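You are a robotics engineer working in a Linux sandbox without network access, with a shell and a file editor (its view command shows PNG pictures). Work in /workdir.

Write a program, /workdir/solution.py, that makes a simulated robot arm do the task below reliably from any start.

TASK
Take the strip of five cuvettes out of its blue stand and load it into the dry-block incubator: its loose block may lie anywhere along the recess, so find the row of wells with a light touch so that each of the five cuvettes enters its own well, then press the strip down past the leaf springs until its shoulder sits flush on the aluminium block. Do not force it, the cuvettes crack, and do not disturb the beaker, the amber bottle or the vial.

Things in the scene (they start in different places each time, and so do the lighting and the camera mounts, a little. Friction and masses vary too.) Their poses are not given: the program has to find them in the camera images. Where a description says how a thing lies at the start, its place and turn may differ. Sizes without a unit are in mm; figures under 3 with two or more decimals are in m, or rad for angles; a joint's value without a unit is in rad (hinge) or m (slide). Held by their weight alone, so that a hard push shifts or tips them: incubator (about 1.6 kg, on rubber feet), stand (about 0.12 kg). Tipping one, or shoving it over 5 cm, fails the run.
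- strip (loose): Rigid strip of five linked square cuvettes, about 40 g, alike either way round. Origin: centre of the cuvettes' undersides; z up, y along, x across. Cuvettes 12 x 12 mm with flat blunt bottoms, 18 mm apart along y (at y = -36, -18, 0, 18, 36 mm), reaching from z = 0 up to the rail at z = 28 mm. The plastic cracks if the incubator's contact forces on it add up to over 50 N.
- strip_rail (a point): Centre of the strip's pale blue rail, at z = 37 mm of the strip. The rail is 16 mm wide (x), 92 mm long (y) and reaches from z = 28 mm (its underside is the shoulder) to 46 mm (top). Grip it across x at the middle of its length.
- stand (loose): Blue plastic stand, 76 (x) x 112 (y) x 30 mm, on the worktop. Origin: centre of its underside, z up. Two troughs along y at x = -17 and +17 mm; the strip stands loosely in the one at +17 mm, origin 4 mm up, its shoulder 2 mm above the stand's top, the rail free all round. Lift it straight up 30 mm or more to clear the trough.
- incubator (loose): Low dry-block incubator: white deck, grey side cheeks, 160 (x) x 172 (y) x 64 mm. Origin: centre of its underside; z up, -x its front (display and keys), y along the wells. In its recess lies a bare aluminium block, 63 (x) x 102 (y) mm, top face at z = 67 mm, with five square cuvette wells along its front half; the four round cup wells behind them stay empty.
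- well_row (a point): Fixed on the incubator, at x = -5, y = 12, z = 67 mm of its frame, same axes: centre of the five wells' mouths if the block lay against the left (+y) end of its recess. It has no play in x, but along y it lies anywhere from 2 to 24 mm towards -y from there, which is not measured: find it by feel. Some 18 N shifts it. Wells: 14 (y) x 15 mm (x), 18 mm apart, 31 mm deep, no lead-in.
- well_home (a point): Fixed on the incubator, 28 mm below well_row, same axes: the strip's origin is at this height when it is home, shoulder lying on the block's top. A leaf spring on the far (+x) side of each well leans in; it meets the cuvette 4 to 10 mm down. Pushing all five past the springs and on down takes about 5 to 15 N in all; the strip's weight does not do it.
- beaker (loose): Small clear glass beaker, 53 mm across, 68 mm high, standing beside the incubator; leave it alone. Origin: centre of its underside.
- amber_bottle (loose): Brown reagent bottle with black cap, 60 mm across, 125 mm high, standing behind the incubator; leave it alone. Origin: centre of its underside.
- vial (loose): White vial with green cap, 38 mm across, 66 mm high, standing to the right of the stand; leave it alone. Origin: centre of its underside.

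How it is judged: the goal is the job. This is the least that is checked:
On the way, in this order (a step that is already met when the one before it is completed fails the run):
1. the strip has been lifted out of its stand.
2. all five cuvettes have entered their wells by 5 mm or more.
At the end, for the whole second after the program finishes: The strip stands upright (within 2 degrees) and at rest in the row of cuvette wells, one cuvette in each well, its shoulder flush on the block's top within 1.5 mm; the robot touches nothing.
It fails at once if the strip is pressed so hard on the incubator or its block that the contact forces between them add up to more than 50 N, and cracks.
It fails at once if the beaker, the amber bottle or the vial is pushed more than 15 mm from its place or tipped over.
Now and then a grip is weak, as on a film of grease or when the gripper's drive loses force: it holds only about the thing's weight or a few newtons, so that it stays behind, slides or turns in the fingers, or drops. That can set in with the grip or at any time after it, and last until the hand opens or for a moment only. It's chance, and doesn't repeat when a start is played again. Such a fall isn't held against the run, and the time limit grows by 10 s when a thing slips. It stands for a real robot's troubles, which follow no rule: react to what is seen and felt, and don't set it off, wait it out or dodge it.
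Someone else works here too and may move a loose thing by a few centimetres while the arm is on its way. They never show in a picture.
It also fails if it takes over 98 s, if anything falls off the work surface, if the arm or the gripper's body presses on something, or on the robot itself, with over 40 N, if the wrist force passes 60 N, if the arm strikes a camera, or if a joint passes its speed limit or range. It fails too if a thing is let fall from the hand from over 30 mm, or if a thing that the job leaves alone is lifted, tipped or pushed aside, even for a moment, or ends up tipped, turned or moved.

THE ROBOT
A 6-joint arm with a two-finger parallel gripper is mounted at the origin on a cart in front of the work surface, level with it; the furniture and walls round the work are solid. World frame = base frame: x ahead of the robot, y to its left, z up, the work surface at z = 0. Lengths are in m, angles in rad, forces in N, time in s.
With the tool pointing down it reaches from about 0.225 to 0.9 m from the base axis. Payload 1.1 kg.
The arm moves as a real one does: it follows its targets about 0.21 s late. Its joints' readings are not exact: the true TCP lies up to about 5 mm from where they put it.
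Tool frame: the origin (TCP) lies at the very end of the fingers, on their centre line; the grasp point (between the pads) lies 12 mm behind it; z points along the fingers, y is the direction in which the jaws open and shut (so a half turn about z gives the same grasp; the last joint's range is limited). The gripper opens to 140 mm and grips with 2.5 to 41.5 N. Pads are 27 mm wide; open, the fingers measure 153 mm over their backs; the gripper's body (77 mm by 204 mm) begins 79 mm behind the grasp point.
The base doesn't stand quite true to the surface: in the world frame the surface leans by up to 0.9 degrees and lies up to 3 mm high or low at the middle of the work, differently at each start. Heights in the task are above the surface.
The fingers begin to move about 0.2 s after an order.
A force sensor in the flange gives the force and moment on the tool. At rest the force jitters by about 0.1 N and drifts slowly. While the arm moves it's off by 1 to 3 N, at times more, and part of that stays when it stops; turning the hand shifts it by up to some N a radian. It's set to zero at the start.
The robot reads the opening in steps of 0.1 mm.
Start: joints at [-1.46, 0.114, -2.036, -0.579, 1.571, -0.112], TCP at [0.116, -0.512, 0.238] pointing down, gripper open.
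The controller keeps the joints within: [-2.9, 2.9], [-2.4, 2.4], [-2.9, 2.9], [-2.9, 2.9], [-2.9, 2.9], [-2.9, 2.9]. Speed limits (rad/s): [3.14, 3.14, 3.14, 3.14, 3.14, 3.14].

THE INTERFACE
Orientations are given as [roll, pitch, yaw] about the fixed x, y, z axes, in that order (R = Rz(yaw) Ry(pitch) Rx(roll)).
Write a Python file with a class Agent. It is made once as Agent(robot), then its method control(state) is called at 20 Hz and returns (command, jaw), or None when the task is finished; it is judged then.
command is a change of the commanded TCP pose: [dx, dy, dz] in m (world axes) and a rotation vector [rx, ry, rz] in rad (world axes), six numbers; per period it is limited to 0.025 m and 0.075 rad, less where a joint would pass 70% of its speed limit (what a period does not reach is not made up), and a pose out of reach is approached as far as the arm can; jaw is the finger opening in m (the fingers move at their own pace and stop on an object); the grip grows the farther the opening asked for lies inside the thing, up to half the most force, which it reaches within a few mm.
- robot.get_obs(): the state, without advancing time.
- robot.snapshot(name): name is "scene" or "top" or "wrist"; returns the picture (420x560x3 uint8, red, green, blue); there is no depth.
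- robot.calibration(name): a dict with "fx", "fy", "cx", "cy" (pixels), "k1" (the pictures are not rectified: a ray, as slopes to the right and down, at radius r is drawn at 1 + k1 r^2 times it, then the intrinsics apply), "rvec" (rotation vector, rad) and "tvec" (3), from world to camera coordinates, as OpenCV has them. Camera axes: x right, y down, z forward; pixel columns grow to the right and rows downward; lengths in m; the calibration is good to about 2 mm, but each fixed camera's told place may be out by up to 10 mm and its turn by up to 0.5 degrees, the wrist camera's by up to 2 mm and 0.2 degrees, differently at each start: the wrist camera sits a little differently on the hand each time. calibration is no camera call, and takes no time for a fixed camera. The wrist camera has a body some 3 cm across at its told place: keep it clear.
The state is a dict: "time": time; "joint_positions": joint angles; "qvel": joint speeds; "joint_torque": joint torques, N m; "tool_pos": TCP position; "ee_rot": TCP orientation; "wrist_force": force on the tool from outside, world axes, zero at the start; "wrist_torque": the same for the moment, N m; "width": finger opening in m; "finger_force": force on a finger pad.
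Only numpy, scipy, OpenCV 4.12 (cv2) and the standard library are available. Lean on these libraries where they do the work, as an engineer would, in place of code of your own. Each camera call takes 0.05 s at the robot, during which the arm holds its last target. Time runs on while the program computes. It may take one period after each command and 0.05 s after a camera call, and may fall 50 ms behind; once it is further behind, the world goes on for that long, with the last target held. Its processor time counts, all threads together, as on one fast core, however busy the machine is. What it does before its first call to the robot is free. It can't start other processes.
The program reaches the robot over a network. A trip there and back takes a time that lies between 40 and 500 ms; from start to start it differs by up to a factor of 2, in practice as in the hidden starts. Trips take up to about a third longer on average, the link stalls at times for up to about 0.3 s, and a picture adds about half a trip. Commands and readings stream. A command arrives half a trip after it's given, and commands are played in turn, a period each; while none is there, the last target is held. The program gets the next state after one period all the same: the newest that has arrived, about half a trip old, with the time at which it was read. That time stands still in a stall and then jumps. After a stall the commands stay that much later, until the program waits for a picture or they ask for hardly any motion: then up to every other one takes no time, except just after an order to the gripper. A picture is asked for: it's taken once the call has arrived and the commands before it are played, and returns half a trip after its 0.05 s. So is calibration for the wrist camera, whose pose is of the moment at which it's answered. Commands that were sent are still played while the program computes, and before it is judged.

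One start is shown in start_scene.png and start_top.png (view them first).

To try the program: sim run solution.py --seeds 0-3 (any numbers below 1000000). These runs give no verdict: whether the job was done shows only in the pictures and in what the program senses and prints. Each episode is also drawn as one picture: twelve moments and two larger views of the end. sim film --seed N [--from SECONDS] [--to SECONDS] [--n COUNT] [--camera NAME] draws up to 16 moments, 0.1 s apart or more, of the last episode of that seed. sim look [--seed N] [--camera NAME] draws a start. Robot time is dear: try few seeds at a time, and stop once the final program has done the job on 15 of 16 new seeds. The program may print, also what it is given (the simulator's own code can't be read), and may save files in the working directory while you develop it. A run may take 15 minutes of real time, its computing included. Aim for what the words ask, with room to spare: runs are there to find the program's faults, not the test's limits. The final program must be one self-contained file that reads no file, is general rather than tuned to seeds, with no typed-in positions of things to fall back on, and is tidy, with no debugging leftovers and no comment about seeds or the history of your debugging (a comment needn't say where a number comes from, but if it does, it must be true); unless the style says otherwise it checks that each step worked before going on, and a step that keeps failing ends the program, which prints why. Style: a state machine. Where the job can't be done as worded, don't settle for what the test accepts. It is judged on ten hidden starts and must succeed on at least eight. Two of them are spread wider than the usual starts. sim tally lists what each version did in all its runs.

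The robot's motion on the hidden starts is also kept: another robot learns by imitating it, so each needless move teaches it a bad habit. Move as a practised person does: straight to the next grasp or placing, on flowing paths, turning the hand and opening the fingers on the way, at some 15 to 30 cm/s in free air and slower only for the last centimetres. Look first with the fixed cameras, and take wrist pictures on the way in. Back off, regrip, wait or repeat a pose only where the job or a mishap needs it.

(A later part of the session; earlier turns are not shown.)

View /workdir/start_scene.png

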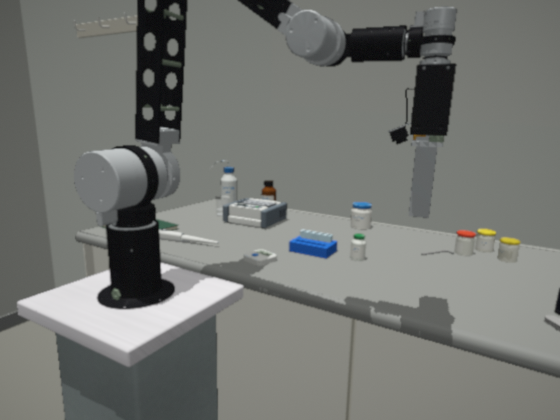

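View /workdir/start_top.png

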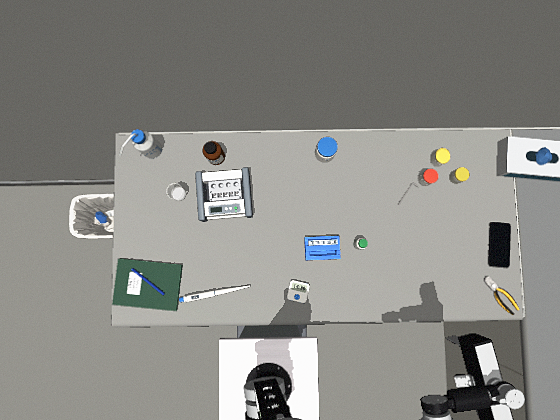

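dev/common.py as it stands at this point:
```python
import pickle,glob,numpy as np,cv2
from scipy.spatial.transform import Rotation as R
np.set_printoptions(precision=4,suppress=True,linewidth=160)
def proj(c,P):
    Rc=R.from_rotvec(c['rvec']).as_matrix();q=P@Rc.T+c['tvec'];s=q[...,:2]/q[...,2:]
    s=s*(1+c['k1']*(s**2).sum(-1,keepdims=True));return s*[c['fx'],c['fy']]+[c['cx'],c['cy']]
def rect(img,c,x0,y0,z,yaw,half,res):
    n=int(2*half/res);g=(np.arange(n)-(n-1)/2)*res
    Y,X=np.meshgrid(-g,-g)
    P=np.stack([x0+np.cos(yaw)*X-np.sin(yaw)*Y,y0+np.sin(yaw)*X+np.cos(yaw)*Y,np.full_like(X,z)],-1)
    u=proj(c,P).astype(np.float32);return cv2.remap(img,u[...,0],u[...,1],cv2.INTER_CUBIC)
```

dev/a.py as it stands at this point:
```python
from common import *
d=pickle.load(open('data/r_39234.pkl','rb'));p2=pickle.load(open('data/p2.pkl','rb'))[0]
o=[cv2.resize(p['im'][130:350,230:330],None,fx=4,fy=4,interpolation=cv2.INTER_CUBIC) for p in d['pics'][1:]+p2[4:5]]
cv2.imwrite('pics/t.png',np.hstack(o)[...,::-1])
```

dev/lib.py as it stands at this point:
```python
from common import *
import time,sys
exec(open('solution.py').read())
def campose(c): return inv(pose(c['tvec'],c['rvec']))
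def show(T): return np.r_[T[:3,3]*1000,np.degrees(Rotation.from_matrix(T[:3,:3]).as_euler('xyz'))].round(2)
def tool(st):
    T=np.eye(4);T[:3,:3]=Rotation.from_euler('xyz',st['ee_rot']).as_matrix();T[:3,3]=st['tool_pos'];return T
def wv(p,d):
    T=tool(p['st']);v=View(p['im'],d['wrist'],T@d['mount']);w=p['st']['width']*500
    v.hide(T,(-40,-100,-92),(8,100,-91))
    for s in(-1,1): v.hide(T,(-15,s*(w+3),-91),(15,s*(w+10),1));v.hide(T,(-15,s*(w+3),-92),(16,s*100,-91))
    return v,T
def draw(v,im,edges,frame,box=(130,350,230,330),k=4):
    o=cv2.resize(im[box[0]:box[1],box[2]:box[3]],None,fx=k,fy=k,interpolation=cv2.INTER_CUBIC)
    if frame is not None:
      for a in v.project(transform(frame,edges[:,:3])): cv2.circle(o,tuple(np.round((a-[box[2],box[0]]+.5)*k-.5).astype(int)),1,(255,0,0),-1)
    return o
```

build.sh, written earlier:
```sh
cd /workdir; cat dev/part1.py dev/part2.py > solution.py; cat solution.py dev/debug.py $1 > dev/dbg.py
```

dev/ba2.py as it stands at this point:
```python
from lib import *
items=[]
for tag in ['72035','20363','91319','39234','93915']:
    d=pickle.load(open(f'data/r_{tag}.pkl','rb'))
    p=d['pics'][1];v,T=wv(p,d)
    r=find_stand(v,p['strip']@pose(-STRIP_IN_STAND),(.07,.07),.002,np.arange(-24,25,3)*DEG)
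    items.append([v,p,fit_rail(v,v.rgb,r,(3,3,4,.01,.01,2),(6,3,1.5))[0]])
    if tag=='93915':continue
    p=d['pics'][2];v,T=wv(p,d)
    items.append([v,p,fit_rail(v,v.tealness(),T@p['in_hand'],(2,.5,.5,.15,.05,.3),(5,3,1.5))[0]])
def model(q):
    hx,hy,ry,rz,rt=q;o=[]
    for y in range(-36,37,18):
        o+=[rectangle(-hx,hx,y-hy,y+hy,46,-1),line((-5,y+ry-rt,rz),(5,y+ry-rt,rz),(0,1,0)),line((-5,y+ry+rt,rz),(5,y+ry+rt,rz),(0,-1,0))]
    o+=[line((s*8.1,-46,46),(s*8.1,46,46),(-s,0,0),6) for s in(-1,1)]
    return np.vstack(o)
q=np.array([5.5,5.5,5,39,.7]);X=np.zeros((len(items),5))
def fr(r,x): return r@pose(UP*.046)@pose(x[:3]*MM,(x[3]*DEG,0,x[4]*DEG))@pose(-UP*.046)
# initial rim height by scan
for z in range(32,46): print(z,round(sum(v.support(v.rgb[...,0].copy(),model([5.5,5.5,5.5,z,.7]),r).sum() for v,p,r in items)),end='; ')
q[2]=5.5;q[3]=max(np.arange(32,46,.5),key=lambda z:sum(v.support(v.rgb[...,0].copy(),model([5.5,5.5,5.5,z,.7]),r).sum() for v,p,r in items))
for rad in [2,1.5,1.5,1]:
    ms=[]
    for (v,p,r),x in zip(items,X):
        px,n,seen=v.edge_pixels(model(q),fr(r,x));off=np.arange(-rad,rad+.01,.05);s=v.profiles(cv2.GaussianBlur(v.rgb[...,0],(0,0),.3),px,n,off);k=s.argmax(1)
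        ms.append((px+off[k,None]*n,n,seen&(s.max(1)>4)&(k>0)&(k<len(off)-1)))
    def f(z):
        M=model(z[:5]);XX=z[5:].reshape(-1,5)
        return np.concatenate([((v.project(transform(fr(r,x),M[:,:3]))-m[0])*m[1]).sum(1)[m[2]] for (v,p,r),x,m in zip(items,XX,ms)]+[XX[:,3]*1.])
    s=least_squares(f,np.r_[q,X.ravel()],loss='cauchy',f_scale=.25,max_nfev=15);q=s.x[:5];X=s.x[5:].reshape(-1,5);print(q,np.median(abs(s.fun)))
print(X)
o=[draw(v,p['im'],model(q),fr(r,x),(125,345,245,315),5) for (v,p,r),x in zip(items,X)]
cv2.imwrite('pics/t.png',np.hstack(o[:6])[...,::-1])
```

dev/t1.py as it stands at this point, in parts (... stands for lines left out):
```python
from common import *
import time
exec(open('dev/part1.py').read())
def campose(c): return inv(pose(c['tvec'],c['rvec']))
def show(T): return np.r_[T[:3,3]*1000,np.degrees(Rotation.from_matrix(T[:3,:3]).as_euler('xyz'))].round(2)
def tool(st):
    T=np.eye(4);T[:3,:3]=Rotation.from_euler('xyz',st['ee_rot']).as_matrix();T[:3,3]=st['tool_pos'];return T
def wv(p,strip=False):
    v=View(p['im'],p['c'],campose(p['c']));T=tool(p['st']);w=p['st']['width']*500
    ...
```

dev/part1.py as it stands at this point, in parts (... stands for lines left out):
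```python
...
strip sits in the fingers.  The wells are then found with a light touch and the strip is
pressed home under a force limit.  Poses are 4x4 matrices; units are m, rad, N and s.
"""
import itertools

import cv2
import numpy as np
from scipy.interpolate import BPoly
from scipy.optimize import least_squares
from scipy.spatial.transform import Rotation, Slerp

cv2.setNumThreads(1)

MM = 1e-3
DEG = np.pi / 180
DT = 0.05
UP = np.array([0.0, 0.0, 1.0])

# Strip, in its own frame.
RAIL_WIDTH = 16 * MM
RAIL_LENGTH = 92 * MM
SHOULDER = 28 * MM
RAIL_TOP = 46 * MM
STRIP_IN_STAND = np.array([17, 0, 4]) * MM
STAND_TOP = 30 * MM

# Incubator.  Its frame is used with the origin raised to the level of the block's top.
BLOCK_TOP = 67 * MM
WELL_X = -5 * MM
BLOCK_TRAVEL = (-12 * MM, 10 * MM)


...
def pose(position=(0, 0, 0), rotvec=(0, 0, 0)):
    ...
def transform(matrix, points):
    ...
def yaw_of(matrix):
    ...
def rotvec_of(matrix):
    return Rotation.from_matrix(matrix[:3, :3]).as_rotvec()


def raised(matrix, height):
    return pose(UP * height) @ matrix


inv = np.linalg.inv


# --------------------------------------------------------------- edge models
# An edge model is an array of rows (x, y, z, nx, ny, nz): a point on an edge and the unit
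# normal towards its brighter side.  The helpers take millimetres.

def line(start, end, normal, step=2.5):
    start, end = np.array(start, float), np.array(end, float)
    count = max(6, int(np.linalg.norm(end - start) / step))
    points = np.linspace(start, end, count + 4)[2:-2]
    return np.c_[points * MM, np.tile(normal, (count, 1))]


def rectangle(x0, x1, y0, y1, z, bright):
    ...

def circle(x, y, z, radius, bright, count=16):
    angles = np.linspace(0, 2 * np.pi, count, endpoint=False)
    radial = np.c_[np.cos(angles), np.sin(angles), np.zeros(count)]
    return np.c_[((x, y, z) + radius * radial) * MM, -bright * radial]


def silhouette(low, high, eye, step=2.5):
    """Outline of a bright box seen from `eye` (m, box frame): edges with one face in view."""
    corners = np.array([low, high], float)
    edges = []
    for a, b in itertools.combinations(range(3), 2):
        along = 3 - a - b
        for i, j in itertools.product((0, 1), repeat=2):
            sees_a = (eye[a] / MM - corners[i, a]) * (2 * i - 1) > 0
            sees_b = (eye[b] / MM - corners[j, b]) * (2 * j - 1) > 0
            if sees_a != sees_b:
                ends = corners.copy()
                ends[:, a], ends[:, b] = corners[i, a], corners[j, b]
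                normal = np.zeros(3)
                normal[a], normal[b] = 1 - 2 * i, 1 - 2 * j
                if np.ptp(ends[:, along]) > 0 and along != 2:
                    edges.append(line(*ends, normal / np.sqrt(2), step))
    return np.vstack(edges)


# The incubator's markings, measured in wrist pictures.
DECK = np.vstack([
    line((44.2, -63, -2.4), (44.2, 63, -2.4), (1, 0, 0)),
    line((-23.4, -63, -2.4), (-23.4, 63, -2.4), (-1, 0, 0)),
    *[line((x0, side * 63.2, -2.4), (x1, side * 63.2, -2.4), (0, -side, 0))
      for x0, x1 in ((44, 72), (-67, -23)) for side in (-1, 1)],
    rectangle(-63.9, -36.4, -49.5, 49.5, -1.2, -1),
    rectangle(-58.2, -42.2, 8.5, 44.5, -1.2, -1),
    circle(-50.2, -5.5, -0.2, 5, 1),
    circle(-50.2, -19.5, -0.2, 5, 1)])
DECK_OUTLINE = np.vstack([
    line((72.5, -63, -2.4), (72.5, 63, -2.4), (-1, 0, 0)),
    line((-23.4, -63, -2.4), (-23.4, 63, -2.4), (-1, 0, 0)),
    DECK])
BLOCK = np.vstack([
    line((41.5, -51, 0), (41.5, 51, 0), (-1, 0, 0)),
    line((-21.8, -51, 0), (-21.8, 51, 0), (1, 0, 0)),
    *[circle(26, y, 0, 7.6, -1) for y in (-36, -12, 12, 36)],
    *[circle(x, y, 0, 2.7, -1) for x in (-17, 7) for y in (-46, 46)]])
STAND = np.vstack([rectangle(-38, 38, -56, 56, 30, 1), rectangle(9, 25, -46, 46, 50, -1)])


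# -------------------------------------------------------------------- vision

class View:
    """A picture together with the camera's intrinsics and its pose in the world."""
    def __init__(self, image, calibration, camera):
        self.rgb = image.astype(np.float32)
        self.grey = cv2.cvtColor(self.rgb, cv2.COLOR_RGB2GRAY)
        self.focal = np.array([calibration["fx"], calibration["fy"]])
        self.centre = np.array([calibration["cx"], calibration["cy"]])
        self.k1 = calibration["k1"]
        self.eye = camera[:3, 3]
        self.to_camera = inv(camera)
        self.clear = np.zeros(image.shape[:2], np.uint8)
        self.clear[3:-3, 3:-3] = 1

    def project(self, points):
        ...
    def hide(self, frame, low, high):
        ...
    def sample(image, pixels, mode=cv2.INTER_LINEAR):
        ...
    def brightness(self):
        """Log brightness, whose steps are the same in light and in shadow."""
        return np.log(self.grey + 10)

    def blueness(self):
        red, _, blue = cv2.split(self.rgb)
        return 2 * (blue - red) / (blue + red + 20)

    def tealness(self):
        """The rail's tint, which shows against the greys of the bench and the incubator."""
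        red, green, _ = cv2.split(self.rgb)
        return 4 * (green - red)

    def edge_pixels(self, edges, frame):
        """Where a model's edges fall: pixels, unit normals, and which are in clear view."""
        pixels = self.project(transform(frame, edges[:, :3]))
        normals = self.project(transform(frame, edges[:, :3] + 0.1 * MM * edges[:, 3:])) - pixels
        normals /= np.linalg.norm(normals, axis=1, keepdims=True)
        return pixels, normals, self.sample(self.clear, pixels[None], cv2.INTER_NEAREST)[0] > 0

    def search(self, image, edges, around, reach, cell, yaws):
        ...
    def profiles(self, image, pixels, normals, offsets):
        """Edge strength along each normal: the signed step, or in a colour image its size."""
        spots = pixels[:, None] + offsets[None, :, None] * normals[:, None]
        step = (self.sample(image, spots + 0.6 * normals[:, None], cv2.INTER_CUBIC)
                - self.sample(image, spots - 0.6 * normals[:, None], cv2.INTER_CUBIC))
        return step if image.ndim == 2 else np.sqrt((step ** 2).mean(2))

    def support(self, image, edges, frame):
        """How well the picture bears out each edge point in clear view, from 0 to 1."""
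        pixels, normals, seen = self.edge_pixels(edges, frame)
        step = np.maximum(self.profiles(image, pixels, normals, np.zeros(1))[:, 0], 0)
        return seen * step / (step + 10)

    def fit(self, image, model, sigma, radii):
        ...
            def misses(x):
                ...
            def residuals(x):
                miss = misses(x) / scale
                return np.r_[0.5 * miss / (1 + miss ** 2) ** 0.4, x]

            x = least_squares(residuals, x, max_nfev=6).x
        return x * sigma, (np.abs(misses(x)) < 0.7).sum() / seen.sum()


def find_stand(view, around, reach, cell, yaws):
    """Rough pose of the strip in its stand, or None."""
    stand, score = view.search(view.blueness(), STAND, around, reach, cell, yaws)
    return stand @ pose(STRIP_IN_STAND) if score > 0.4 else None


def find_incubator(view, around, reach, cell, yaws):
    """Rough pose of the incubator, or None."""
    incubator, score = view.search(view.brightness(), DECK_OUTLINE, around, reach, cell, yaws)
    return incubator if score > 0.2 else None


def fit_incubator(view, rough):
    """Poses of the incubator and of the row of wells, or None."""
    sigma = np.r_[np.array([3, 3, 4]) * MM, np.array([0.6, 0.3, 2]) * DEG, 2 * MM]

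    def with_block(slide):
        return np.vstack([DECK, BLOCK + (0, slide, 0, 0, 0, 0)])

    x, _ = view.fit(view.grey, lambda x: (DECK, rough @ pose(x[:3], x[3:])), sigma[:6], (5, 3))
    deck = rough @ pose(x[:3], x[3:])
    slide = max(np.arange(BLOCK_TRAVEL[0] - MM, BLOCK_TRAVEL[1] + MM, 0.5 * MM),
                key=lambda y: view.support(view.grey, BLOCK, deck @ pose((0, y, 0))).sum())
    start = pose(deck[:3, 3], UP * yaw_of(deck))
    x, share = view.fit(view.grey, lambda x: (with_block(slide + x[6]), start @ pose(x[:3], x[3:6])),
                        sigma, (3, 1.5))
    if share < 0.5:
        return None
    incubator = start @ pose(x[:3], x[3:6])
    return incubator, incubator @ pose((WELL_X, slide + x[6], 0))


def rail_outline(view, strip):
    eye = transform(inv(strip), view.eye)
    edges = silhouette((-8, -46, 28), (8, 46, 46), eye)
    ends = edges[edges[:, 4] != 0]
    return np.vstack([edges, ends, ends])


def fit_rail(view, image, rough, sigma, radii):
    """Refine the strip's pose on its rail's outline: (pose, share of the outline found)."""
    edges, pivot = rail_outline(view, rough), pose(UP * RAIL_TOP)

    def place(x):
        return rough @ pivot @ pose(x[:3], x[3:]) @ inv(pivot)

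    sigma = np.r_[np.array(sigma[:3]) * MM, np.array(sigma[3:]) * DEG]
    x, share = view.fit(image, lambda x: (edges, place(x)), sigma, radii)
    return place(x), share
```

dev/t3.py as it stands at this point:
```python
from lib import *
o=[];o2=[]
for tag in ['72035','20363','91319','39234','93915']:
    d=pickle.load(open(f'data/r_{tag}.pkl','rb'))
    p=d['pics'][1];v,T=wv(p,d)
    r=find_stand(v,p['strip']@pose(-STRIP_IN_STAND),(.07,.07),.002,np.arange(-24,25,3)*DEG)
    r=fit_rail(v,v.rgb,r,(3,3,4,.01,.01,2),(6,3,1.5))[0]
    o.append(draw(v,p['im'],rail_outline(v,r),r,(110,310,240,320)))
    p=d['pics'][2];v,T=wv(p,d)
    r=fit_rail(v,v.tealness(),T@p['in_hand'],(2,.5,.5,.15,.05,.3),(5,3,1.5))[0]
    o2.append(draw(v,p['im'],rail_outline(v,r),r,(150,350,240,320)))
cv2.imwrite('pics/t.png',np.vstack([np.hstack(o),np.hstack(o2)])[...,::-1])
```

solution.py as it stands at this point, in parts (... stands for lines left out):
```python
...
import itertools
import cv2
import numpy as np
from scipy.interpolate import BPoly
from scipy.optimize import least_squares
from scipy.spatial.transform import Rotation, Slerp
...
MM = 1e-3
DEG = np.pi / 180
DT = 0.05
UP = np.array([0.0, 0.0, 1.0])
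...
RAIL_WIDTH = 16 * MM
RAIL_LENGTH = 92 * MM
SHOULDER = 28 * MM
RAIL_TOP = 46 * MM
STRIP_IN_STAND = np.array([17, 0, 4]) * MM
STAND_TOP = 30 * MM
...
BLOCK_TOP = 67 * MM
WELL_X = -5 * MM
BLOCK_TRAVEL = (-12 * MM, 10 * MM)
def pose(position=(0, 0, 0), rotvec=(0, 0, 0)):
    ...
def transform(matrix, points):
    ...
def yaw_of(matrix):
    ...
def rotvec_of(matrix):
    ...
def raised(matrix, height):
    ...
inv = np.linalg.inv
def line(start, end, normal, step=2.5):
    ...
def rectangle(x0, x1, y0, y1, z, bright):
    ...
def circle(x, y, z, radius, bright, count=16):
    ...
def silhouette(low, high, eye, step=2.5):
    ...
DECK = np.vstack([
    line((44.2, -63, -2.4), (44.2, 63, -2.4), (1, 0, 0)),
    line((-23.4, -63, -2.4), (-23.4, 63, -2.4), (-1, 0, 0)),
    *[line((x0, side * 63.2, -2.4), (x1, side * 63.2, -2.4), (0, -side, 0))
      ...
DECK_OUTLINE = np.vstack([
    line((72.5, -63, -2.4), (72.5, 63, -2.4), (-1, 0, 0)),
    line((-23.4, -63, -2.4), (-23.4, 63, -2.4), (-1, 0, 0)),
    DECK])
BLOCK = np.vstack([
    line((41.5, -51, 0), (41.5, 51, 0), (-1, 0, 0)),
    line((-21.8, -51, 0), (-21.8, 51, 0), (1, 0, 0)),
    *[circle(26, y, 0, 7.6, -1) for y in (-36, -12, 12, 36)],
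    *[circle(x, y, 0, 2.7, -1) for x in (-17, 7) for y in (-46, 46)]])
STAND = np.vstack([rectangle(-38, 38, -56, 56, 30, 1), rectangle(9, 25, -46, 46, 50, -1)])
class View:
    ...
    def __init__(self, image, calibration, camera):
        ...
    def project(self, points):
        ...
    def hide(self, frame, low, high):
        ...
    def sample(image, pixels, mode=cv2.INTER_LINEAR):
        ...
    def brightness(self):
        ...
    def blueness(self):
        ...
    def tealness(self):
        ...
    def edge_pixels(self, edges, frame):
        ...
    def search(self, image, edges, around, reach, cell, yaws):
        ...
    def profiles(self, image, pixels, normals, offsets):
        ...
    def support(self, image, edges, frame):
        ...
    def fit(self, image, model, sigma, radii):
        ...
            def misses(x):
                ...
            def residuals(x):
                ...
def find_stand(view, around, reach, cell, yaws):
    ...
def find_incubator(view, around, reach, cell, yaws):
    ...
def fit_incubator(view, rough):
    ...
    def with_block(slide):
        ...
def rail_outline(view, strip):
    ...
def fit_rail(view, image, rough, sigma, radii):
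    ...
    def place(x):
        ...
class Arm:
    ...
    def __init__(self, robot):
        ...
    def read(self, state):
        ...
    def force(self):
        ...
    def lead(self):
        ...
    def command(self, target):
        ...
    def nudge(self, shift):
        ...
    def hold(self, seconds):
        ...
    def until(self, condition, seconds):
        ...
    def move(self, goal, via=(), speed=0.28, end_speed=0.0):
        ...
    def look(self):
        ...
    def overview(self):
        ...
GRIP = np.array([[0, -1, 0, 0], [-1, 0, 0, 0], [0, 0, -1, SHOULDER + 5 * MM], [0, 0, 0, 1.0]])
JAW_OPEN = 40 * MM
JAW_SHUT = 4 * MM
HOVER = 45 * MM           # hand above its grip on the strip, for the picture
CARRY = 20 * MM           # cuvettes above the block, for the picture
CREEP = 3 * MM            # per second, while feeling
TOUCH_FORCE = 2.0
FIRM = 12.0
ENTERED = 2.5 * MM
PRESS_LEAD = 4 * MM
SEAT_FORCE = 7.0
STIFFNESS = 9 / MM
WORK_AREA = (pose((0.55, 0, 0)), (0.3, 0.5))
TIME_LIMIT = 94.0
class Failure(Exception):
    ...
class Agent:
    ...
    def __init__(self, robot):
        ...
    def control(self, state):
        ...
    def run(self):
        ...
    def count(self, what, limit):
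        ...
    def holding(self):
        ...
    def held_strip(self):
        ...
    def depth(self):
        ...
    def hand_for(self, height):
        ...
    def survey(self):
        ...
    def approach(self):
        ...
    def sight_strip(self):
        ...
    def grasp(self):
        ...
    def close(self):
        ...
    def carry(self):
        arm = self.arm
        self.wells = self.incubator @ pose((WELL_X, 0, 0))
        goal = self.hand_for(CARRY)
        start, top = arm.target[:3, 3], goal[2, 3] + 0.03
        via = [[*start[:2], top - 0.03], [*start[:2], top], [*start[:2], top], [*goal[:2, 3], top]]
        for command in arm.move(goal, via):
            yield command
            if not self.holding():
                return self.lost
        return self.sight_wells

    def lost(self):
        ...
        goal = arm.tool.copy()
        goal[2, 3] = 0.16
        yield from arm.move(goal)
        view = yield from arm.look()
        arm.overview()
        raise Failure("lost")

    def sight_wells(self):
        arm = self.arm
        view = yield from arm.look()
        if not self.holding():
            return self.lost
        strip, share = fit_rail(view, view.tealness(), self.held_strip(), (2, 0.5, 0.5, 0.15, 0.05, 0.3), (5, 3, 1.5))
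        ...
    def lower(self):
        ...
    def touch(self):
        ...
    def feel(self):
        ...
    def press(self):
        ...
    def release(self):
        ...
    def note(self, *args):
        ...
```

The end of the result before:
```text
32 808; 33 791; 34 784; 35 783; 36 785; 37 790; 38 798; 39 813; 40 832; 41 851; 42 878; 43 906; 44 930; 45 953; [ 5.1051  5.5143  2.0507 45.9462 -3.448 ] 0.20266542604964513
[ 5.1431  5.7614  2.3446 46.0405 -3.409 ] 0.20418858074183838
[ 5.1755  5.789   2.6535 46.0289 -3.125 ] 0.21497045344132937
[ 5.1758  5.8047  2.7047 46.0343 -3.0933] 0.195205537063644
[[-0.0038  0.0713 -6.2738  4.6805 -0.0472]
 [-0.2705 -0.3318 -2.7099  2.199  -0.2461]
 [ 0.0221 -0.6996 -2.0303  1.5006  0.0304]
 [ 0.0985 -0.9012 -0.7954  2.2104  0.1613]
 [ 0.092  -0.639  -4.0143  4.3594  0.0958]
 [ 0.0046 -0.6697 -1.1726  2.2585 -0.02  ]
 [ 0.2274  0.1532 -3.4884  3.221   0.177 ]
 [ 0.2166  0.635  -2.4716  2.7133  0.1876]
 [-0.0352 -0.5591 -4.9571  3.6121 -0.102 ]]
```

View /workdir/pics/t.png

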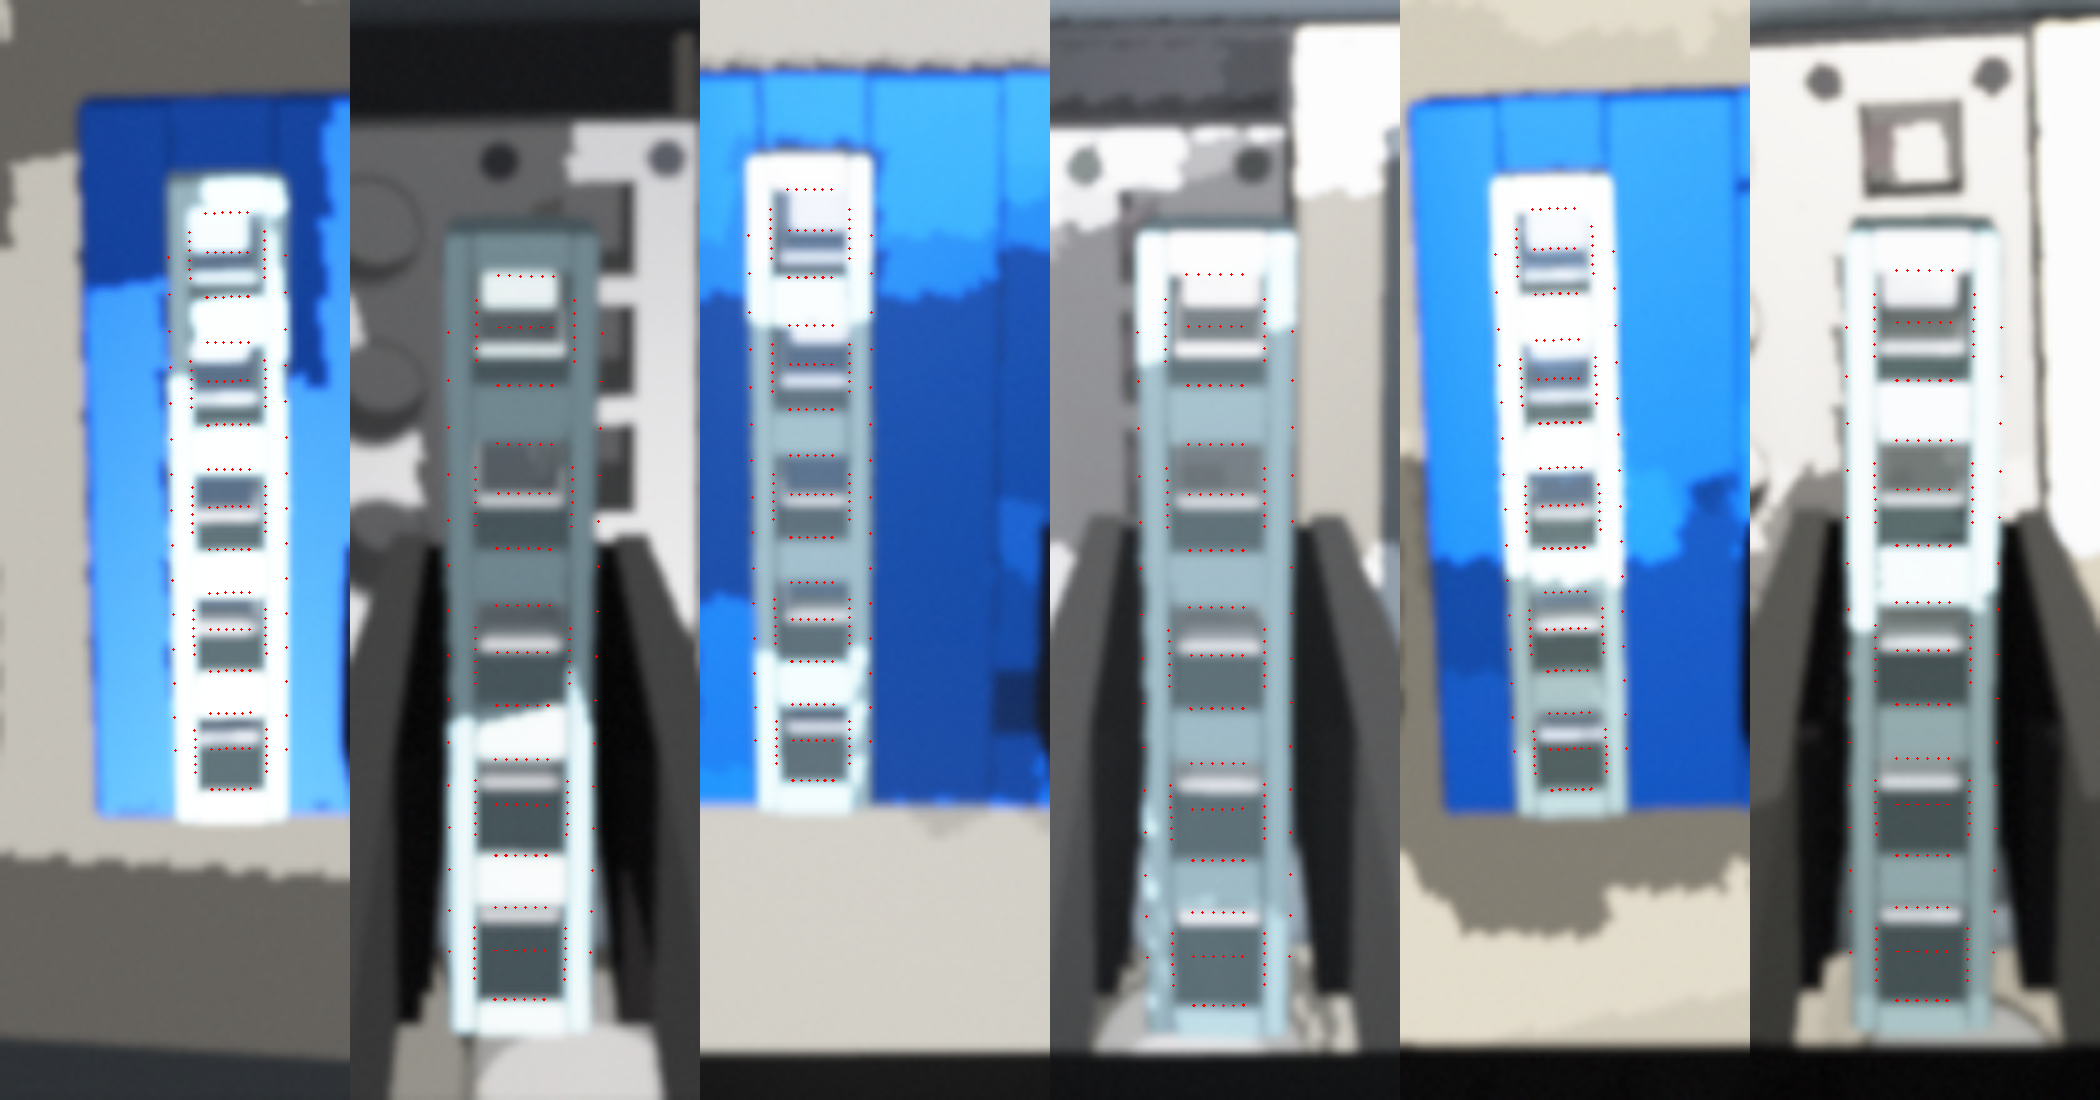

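```bash
cd /workdir; sed -i 's/range(32,46)/range(24,34)/; s/np.arange(32,46,.5)/np.arange(24,34,.5)/; s/o+=\[line((s\*8.1.*/pass/; s/q=np.array(\[5.5,5.5,5,39,.7\])/q=np.array([5.2,5.5,5,39,.7])/; s/XX\[:,3\]\*1\./XX[:,3]*4./' dev/ba2.py; python3 dev/ba2.py
```

View /workdir/pics/t.png

```text
24 860; 25 894; 26 917; 27 901; 28 835; 29 768; 30 709; 31 642; 32 598; 33 581; [ 5.0494  5.4594  5.5418 27.6161  1.0297] 0.1821077579990815
[ 5.0851  5.7145  5.5131 28.4335  1.0604] 0.1860778898085147
[ 5.1042  5.8077  5.4809 28.5332  1.066 ] 0.18247208434836437
[ 5.1159  5.8322  5.4856 28.5202  1.0607] 0.17718943467218426
[[ 0.1825 -0.9217 -2.6918  1.9978  0.1131]
 [-0.23   -1.056  -0.8178  0.7564 -0.2026]
 [-0.0511 -1.0511 -0.8895  0.8758 -0.0252]
 [ 0.0633 -1.5057  0.893   0.4801  0.1867]
 [ 0.1238 -1.1535 -2.291   1.7504  0.0573]
 [ 0.0509 -1.1662  0.1526  1.1115 -0.063 ]
 [ 0.2158 -0.2375 -0.9998  0.0199 -0.0507]
 [ 0.2427 -0.156  -0.327   0.4131  0.2653]
 [ 0.0412 -1.9343 -0.2606  0.0298  0.1333]]
```

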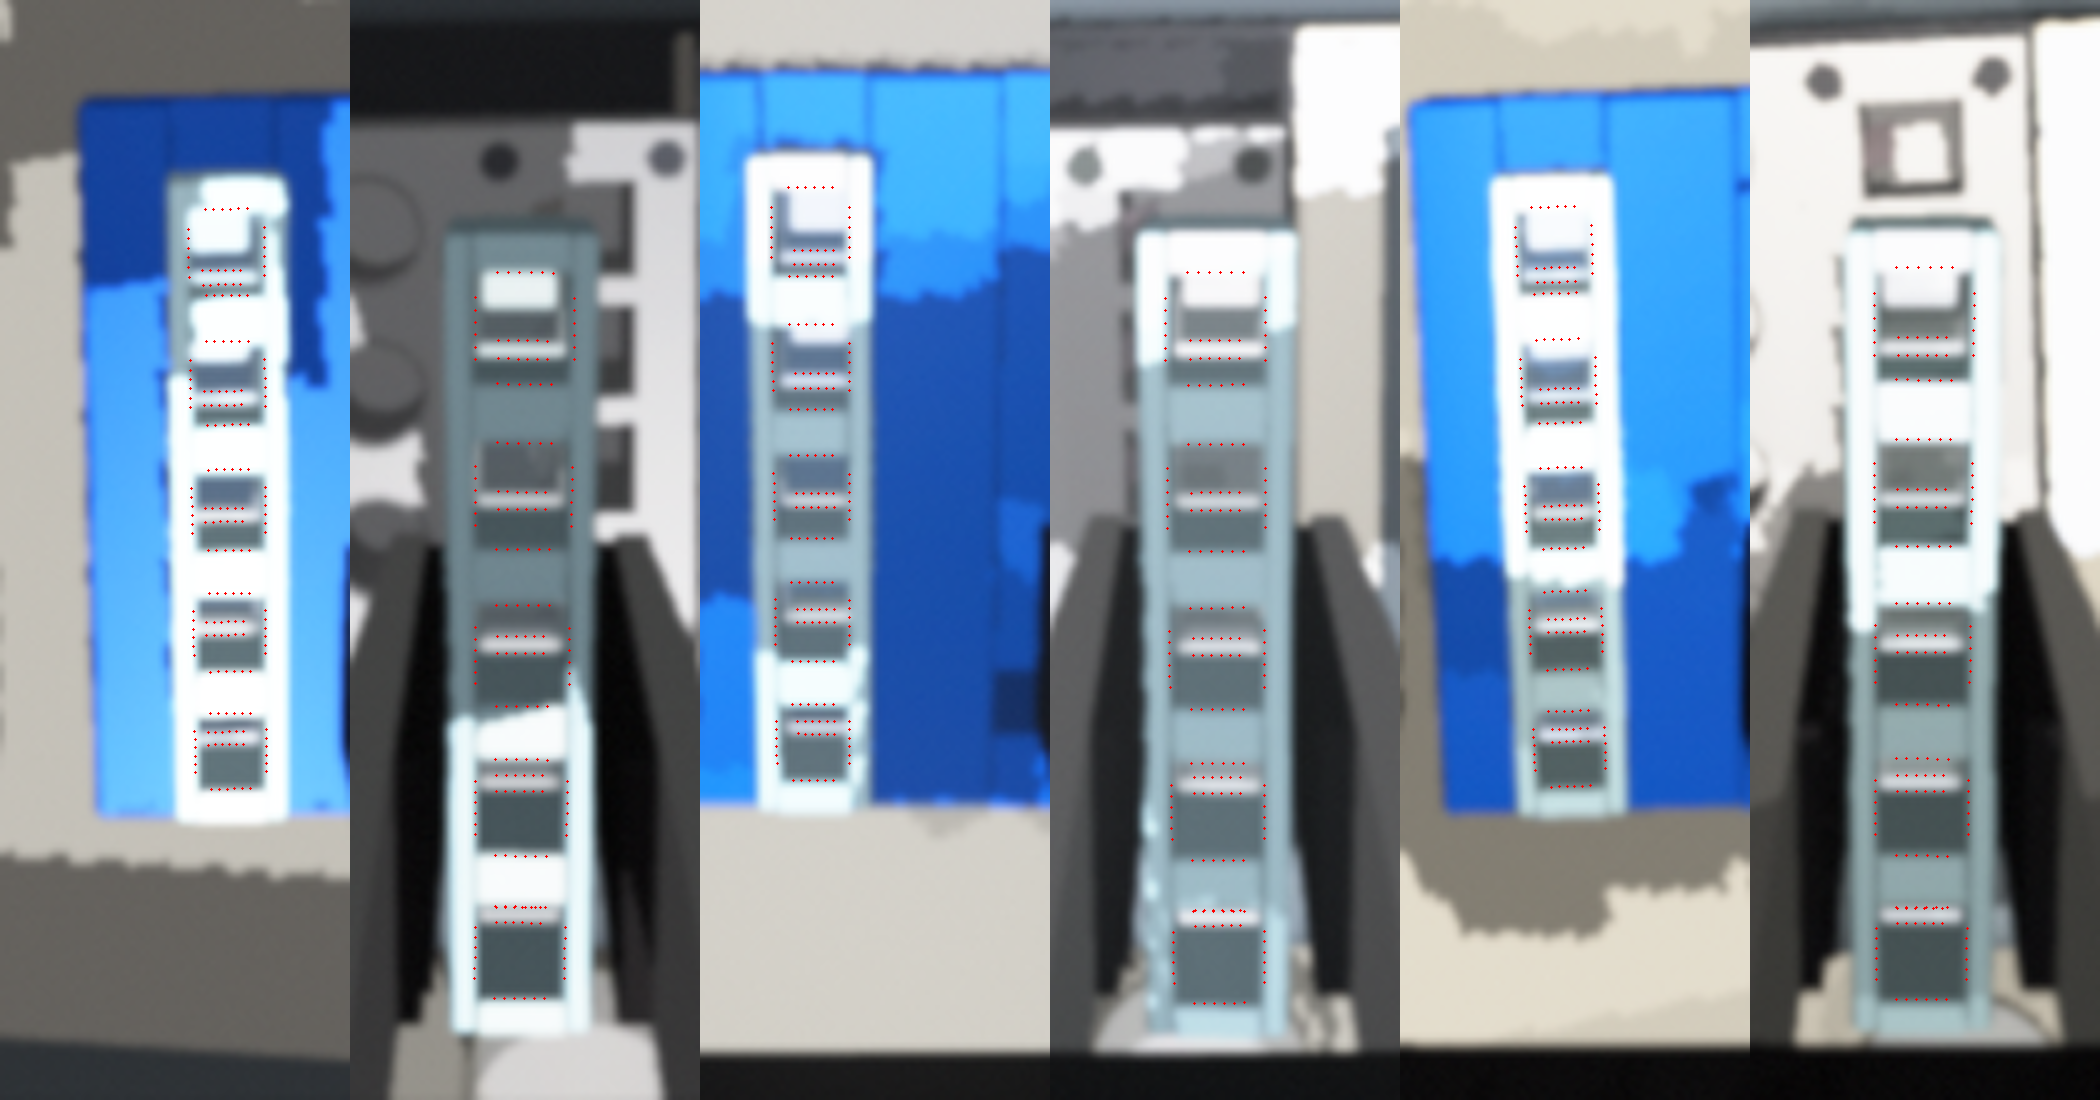

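```bash
cd /workdir; cat > dev/drop.py <<'E'
_A=Agent
class Agent(_A):
    def control(s,st):
        r=super().control(st)
        if r is None: return r
        if not hasattr(s,'n'):
            s.n=0; s.when=WHEN[int(abs(s.rr.pics[0]['c']['tvec'][1])*1e7%1e5)%len(WHEN)]; print('drop tick',s.when)
        if s.n or s.now=='carry': s.n+=1
        if s.when<=s.n<s.when+5: return r[0],.0175
        return r
E
sh dev/build.sh dev/drop.py; echo "WHEN=[14,18,22,26,30]" >> dev/dbg.py; sim run dev/dbg.py --seeds 6-9
```

```text
seed 6: ran (11.06 s, 0.29 s of it while the program computed)
  peaks (forces smoothed over 0.04 s; joint_speed as a share of its limit): {'wrist_N': 1.66, 'joint_speed': 0.2}
  printed:
    0.00 approach
    drop tick 26
    3.65 sight_strip
        strip [ 592.85 -176.87    1.44   -0.      0.      7.03] 0.9352 [-6.09  5.64 -2.56]
    4.31 grasp
    5.42 close
        in hand [   0.21    0.42   34.04 -179.86   -0.01  -90.  ]
    6.02 carry
        lost at [576.99  56.45 103.81  -0.07  -0.16  -3.64]
    7.97 lost
    Giving up: lost
    tag 67708
seed 7: ran (11.45 s, 0.35 s of it while the program computed)
  peaks (forces smoothed over 0.04 s; joint_speed as a share of its limit): {'wrist_N': 3.26, 'joint_speed': 0.24}
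  printed:
    0.00 approach
    drop tick 14
    3.33 sight_strip
        strip [ 447.06 -261.32   -1.26   -0.      0.     12.3 ] 0.963 [-7.69 -0.27 -5.26]
    4.13 grasp
    5.28 close
        in hand [   0.03    0.09   34.07 -179.85   -0.01  -90.  ]
    5.99 carry
        lost at [ 472.74 -175.25  109.28   -0.12   -0.17    4.26]
    7.49 lost
    Giving up: lost
    tag 72280
seed 8: ran (11.04 s, 0.35 s of it while the program computed)
  peaks (forces smoothed over 0.04 s; joint_speed as a share of its limit): {'wrist_N': 2.83, 'joint_speed': 0.28}
  printed:
    0.00 approach
    drop tick 22
    2.95 sight_strip
        strip [ 386.68 -295.58    1.94   -0.      0.    -15.81] 0.8333 [ 0.26  8.82 -2.06]
    3.73 grasp
    4.87 close
        in hand [   0.26   -0.01   34.07 -179.86   -0.01  -90.  ]
    5.51 carry
        lost at [ 435.42 -101.42  112.74   -0.07   -0.11   -4.17]
    7.33 lost
    Giving up: lost
    tag 37372
seed 9: ran (11.33 s, 0.33 s of it while the program computed)
  peaks (forces smoothed over 0.04 s; joint_speed as a share of its limit): {'wrist_N': 2.04, 'joint_speed': 0.26}
  printed:
    0.00 approach
    drop tick 14
    4.05 sight_strip
        strip [655.76 -74.28  -1.05  -0.     0.   -18.93] 1.0 [-10.22  -4.47  -5.05]
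    4.69 grasp
    5.86 close
        in hand [   0.24    0.12   34.1  -179.88   -0.02  -90.  ]
    6.45 carry
        lost at [641.56  15.36 111.66  -0.04  -0.24  -6.22]
    7.86 lost
    Giving up: lost
    tag 47885
seed 6 drawn, picture: /workdir/pics/film_14_6.png
seed 7 drawn, picture: /workdir/pics/film_14_7.png
seed 8 drawn, picture: /workdir/pics/film_14_8.png
seed 9 drawn, picture: /workdir/pics/film_14_9.png
4 run
```

```bash
cd /workdir; cat > dev/a.py <<'E'
from common import *
o=[];o2=[]
for t in ['67708','72280','37372','47885']:
    d=pickle.load(open(f'data/r_{t}.pkl','rb'))
    o.append(d['pics'][-2]['im']);o2.append(cv2.resize(d['pics'][-1]['im'][130:340,160:440],None,fx=2,fy=2,interpolation=cv2.INTER_CUBIC))
cv2.imwrite('pics/t.png',np.vstack([np.hstack(o),np.hstack(o2)])[...,::-1])
E
python3 dev/a.py
```

View /workdir/pics/t.png

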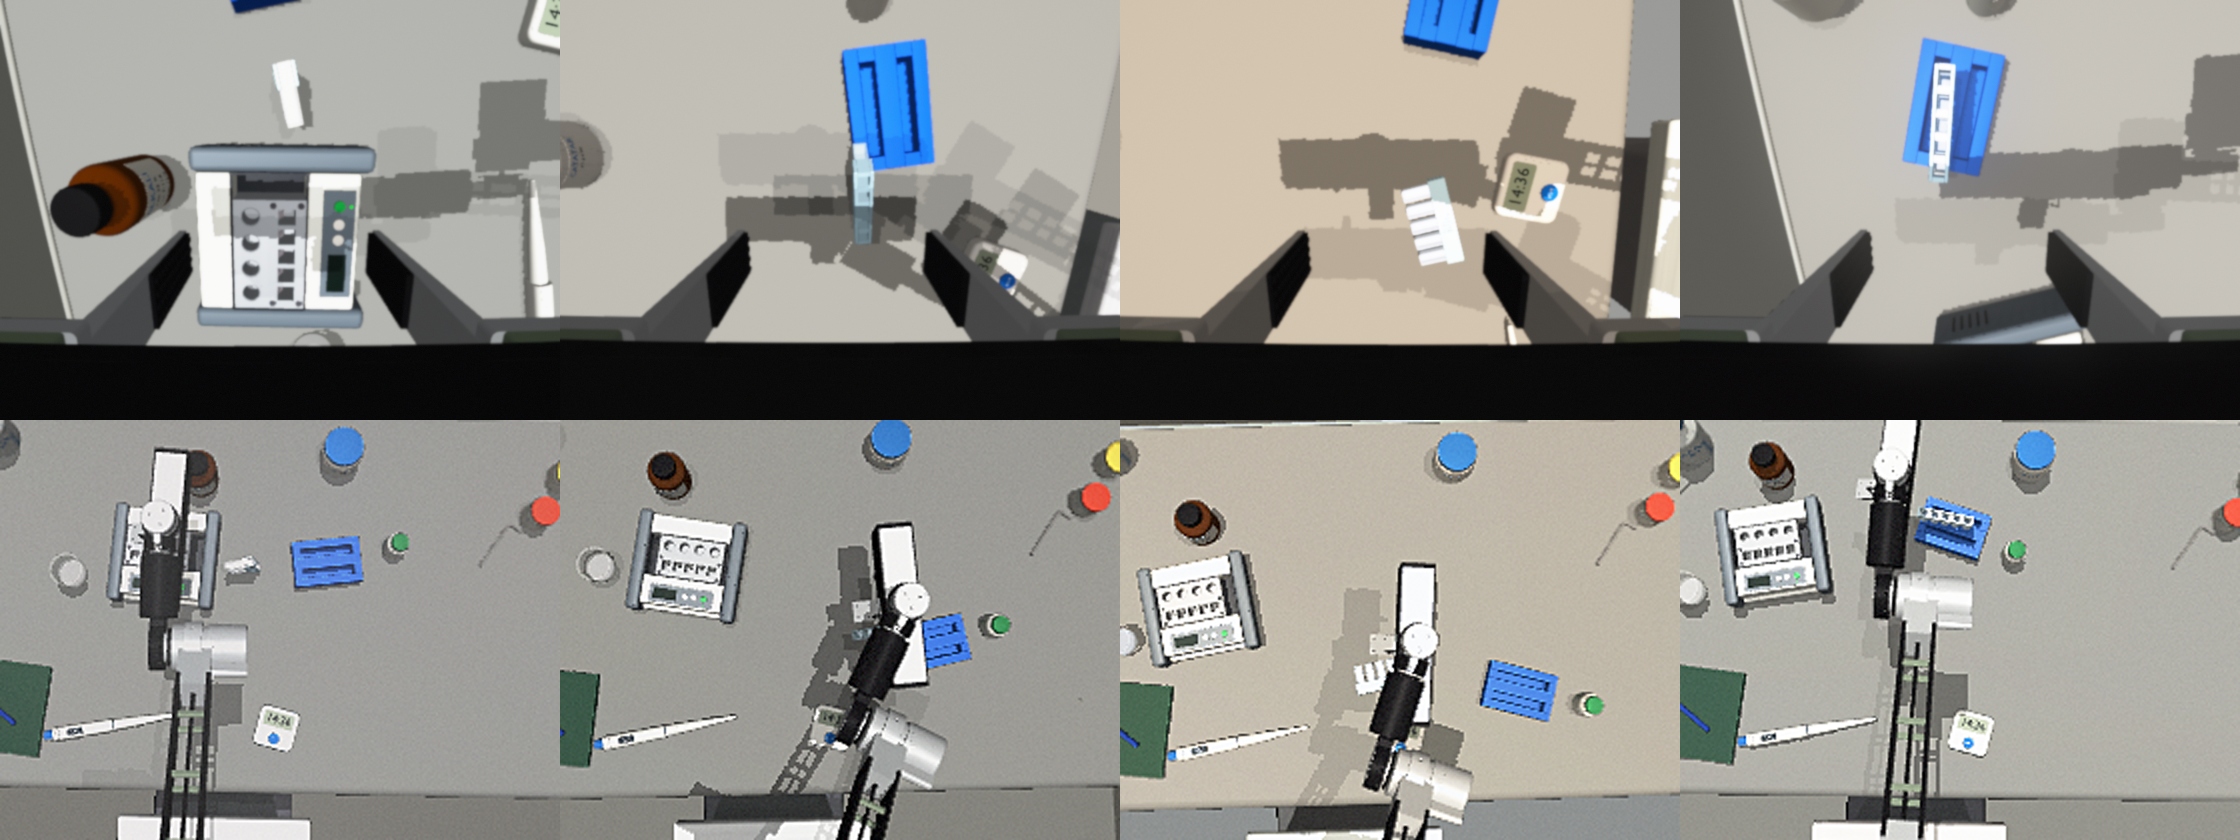

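```bash
cd /workdir; python3 - <<'E'
s=open('dev/part1.py').read()
a=s.index("def silhouette");b=s.index("# The incubator's markings")
s=s[:a]+s[b:]
a=s.index("    def tealness");b=s.index("    def edge_pixels")
s=s[:a]+s[b:]
a=s.index("def find_stand")
s=s[:a]+'''def find_stand(view, around, reach, cell, yaws):
    """Rough pose of the strip's place in the stand, or None."""
    stand, score = view.search(view.blueness(), STAND, around, reach, cell, yaws)
    return stand @ pose(STRIP_IN_STAND) if score > 0.4 else None


def find_incubator(view, around, reach, cell, yaws):
    """Rough pose of the incubator, or None."""
    incubator, score = view.search(view.brightness(), DECK_OUTLINE, around, reach, cell, yaws)
    return incubator if score > 0.3 else None


def fit_incubator(view, rough):
    """Poses of the incubator and of the row of wells, or None."""
    sigma = np.r_[np.array([3, 3, 4]) * MM, np.array([0.6, 0.3, 2]) * DEG, 2 * MM]
    x, _ = view.fit(view.grey, lambda x: (DECK, rough @ pose(x[:3], x[3:])), sigma[:6], (5, 3))
    deck = rough @ pose(x[:3], x[3:])
    slide = max(np.arange(BLOCK_TRAVEL[0] - MM, BLOCK_TRAVEL[1] + MM, 0.5 * MM),
                key=lambda y: view.support(view.grey, BLOCK, deck @ pose((0, y, 0))))
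    level = pose(deck[:3, 3], UP * yaw_of(deck))

    def model(x):
        edges = np.vstack([DECK, BLOCK + (0, slide + x[6], 0, 0, 0, 0)])
        return edges, level @ pose(x[:3], x[3:6])

    x, share = view.fit(view.grey, model, sigma, (3, 1.5))
    incubator = model(x)[1]
    return (incubator, incubator @ pose((WELL_X, slide + x[6], 0))) if share > 0.5 else None


def strip_edges(view, strip):
    """The rail's top and, seen through its openings, the white far rim of each cuvette."""
    eye = transform(inv(strip), view.eye) / MM
    rims = [y + np.copysign(5.4, y - eye[1]) for y in CUVETTES]
    return np.vstack([RAIL] + [line((-5, y + side, 28), (5, y + side, 28), (0, -side, 0))
                               for y in rims for side in (-1, 1)])


def fit_strip(view, rough, sigma, grid=([0], [0], [0], [0])):
    """Refine the strip's pose: (pose, share of its edges found).

    `sigma` is the prior's spread about the best point of `grid`, which lists the x, y, z and
    pitch offsets to try; both are in mm and degrees, about the centre of the rail.
    """
    edges, pivot = strip_edges(view, rough), pose(UP * (SHOULDER + RAIL_TOP) / 2)

    def moved(strip, x):
        return strip @ pivot @ pose(np.array(x[:3]) * MM, np.array(x[3:]) * DEG) @ inv(pivot)

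    start = max((moved(rough, (*x, 0, 0)) for x in itertools.product(*grid)),
                key=lambda strip: view.support(view.red, edges, strip))
    x, share = view.fit(view.red, lambda x: (edges, moved(start, x)), np.array(sigma), (2.5, 1.5, 1.5))
    return moved(start, x), share


def find_upright_strip(view, around, reach, heights, yaws):
    """The strip standing at one of the heights above the pose `around`, or None."""
    fits = []
    for height in heights:
        rough, _ = view.search(view.brightness(), RAIL, raised(around, height), reach, 1.2 * MM, yaws)
        fits.append(fit_strip(view, rough, (2, 2, 5, 4, 1, 2),
                              ([0], span(3, 1), span(8, 2), span(8, 4))))
    strip, share = max(fits, key=lambda fit: fit[1])
    return strip if share > STRIP_SEEN else None
'''
s=s.replace('''STAND = np.vstack(''','''CUVETTES = (-36, -18, 0, 18, 36)
RAIL = np.vstack([rectangle(-5.1, 5.1, y - 5.8, y + 5.8, 46, -1) for y in CUVETTES]
                 + [line((8.1 * side, -46, 46), (8.1 * side, 46, 46), (-side, 0, 0), 4) for side in (-1, 1)])
STRIP_SEEN = 0.5
STAND = np.vstack(''')
s=s.replace('''inv = np.linalg.inv
''','''def span(limit, step):
    return np.arange(-limit, limit + step / 2, step)
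''').replace("from scipy.interpolate","from numpy.linalg import inv, norm\nfrom scipy.interpolate").replace("np.linalg.norm","norm")
s=s.replace("        self.focal =","        self.red = self.rgb[..., 0].copy()\n        self.focal =")
s=s.replace('''the signed step, or in a colour image its size."""''','''the step up in brightness."""''')
s=s.replace('''        step = (self.sample(image, spots + 0.6''','''        return (self.sample(image, spots + 0.6''').replace("        return step if image.ndim == 2 else np.sqrt((step ** 2).mean(2))\n","")
s=s.replace('''bears out each edge point in clear view, from 0 to 1."""''','''bears out a placed model, from 0 to 1."""''').replace("return seen * step / (step + 10)","return np.mean(seen * step / (step + 10))")
s=s.replace("RAIL_LENGTH = 92 * MM\n","").replace("STAND_TOP = 30 * MM\n","")
open('dev/part1.py','w').write(s)
E
sh dev/build.sh; cat > dev/t4.py <<'E'
from lib import *
for tag in ['72035','20363','91319','39234','93915','67708','72280','37372','47885']:
    d=pickle.load(open(f'data/r_{tag}.pkl','rb'));print(tag)
    for p in d['pics'][1:]:
        if p['name']!='wrist':continue
        v,T=wv(p,d);t=time.process_time()
        if p['state']=='sight_strip':
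            r=find_stand(v,p['strip']@pose(-STRIP_IN_STAND),(.07,.07),.002,span(24,3)*DEG)
            r,sh=fit_strip(v,r,(2,2,4,.5,.1,2),(span(2,1),span(3,1),span(4,2),[0]));print('  stand',show(r),round(sh,2),round(time.process_time()-t,2))
        if p['state']=='sight_wells':
            S=T@p['in_hand'];v2,_=wv(p,d);v2.hide(S,(-12,-50,-5),(12,50,47))
            i,w=fit_incubator(v2,find_incubator(v2,p['inc'],(.07,.07),.002,span(24,3)*DEG))
            t=time.process_time()
            tilt=np.arcsin(w[2,1]-S[2,1]);pv=pose(UP*.037);S2=S@pv@pose(rotvec=(tilt,0,0))@inv(pv)
            r,sh=fit_strip(v,S2,(2,1,1,.25,.05,.3),(span(2,1),span(2,1),[0],[0]));print('  held',show(inv(S)@r),round(sh,2),round(time.process_time()-t,2));t=time.process_time()
            r,sh=fit_strip(v,r@pose((0,.002,.007),(.1,0,0)),(.5,2,2,3,.05,.3),([0],span(7,1),np.arange(-14,11,1.5),span(12,4)));print('  loose',show(inv(S)@r),round(sh,2),round(time.process_time()-t,2))
        if p['state']=='release':
            v2,_=wv(p,d);v2.hide(p['wells'],(-10,-48,0),(10,48,20));i,w=fit_incubator(v2,p['inc']);t=time.process_time()
            r,sh=fit_strip(v,w,(1,1,2,.5,.5,.5),(span(1.5,1.5),span(1,1),np.arange(-30,3,1.5),[0]));print('  end',show(inv(w)@r),round(sh,2),round(time.process_time()-t,2),show(inv(p['wells'])@w))
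        if p['state']=='lost':
            r=find_upright_strip(v,pose((T[0,3],T[1,3]-.05,0)),(.1,.13),np.array([0,17,34,51,67])*MM,span(60,4)*DEG);print('  lost',r if r is None else show(r),round(time.process_time()-t,2))
E
python3 dev/t4.py
```

```text
72035
  stand [ 498.02 -148.14   -0.23    0.28   -0.     -8.82] 0.81 0.07
  held [ 0.03 -0.03 -0.85  1.08  0.   -0.13] 0.71 0.02
  loose [ 0.02  0.57 -1.46  1.76  0.   -0.15] 0.77 0.19
  end [ -1.72   0.23 -28.29   0.37  -0.01  -0.1 ] 0.76 0.03 [-0.07 -0.4   0.52 -0.15 -0.02 -0.03]
20363
  stand [ 499.1  -171.17    2.3     0.59    0.02   14.95] 0.97 0.06
  held [ 0.5  -0.91  0.88  0.66 -0.    0.15] 0.82 0.02
  loose [ 0.49 -0.43  0.29  1.15 -0.    0.19] 0.83 0.19
  end [ -1.84  -0.4  -28.04   0.17  -0.01  -0.05] 0.73 0.03 [ 0.   -0.36  0.46  0.05 -0.03 -0.06]
91319
  stand [ 541.89 -140.32   -1.23    0.26    0.    -18.31] 0.75 0.06
  held [-0.23 -0.74 -0.04  0.86  0.   -0.08] 0.8 0.02
  loose [-0.23  0.13 -1.09  1.83  0.   -0.1 ] 0.82 0.19
  end [ -1.66   0.53 -28.77   0.47  -0.02   0.08] 0.79 0.03 [-0.01 -0.25  0.8   0.41 -0.08 -0.11]
39234
  stand [ 618.32 -116.77    0.29    0.36    0.      2.06] 0.88 0.06
  held [ 2.06 -0.04 -0.14  0.56 -0.    0.09] 0.85 0.02
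  loose [ 2.03  0.83 -1.49  1.19  0.    0.06] 0.85 0.2
  end [ -1.44   0.83 -26.86   0.44  -0.     0.24] 0.76 0.03 [ 0.14 -0.25  0.82  0.34 -0.08 -0.04]
93915
  stand [ 599.64 -191.11    1.36    0.27    0.      9.45] 0.7 0.06
  lost [ 601.92 -212.14    7.82   -5.06    0.1     9.24] 0.79
67708
  stand [ 593.06 -178.45    3.55    0.76    0.      7.36] 0.95 0.06
  lost None 0.78
72280
  stand [ 447.27 -262.36    0.26    0.45    0.     12.21] 0.73 0.06
  lost None 0.77
37372
  stand [ 386.21 -297.47    1.22    0.41    0.    -16.02] 0.9 0.06
  lost None 0.75
47885
  stand [655.45 -75.12  -0.67  -0.05   0.   -19.06] 0.88 0.06
  lost [647.18 -56.74  26.52  -0.55  -0.05 -10.39] 0.77
```

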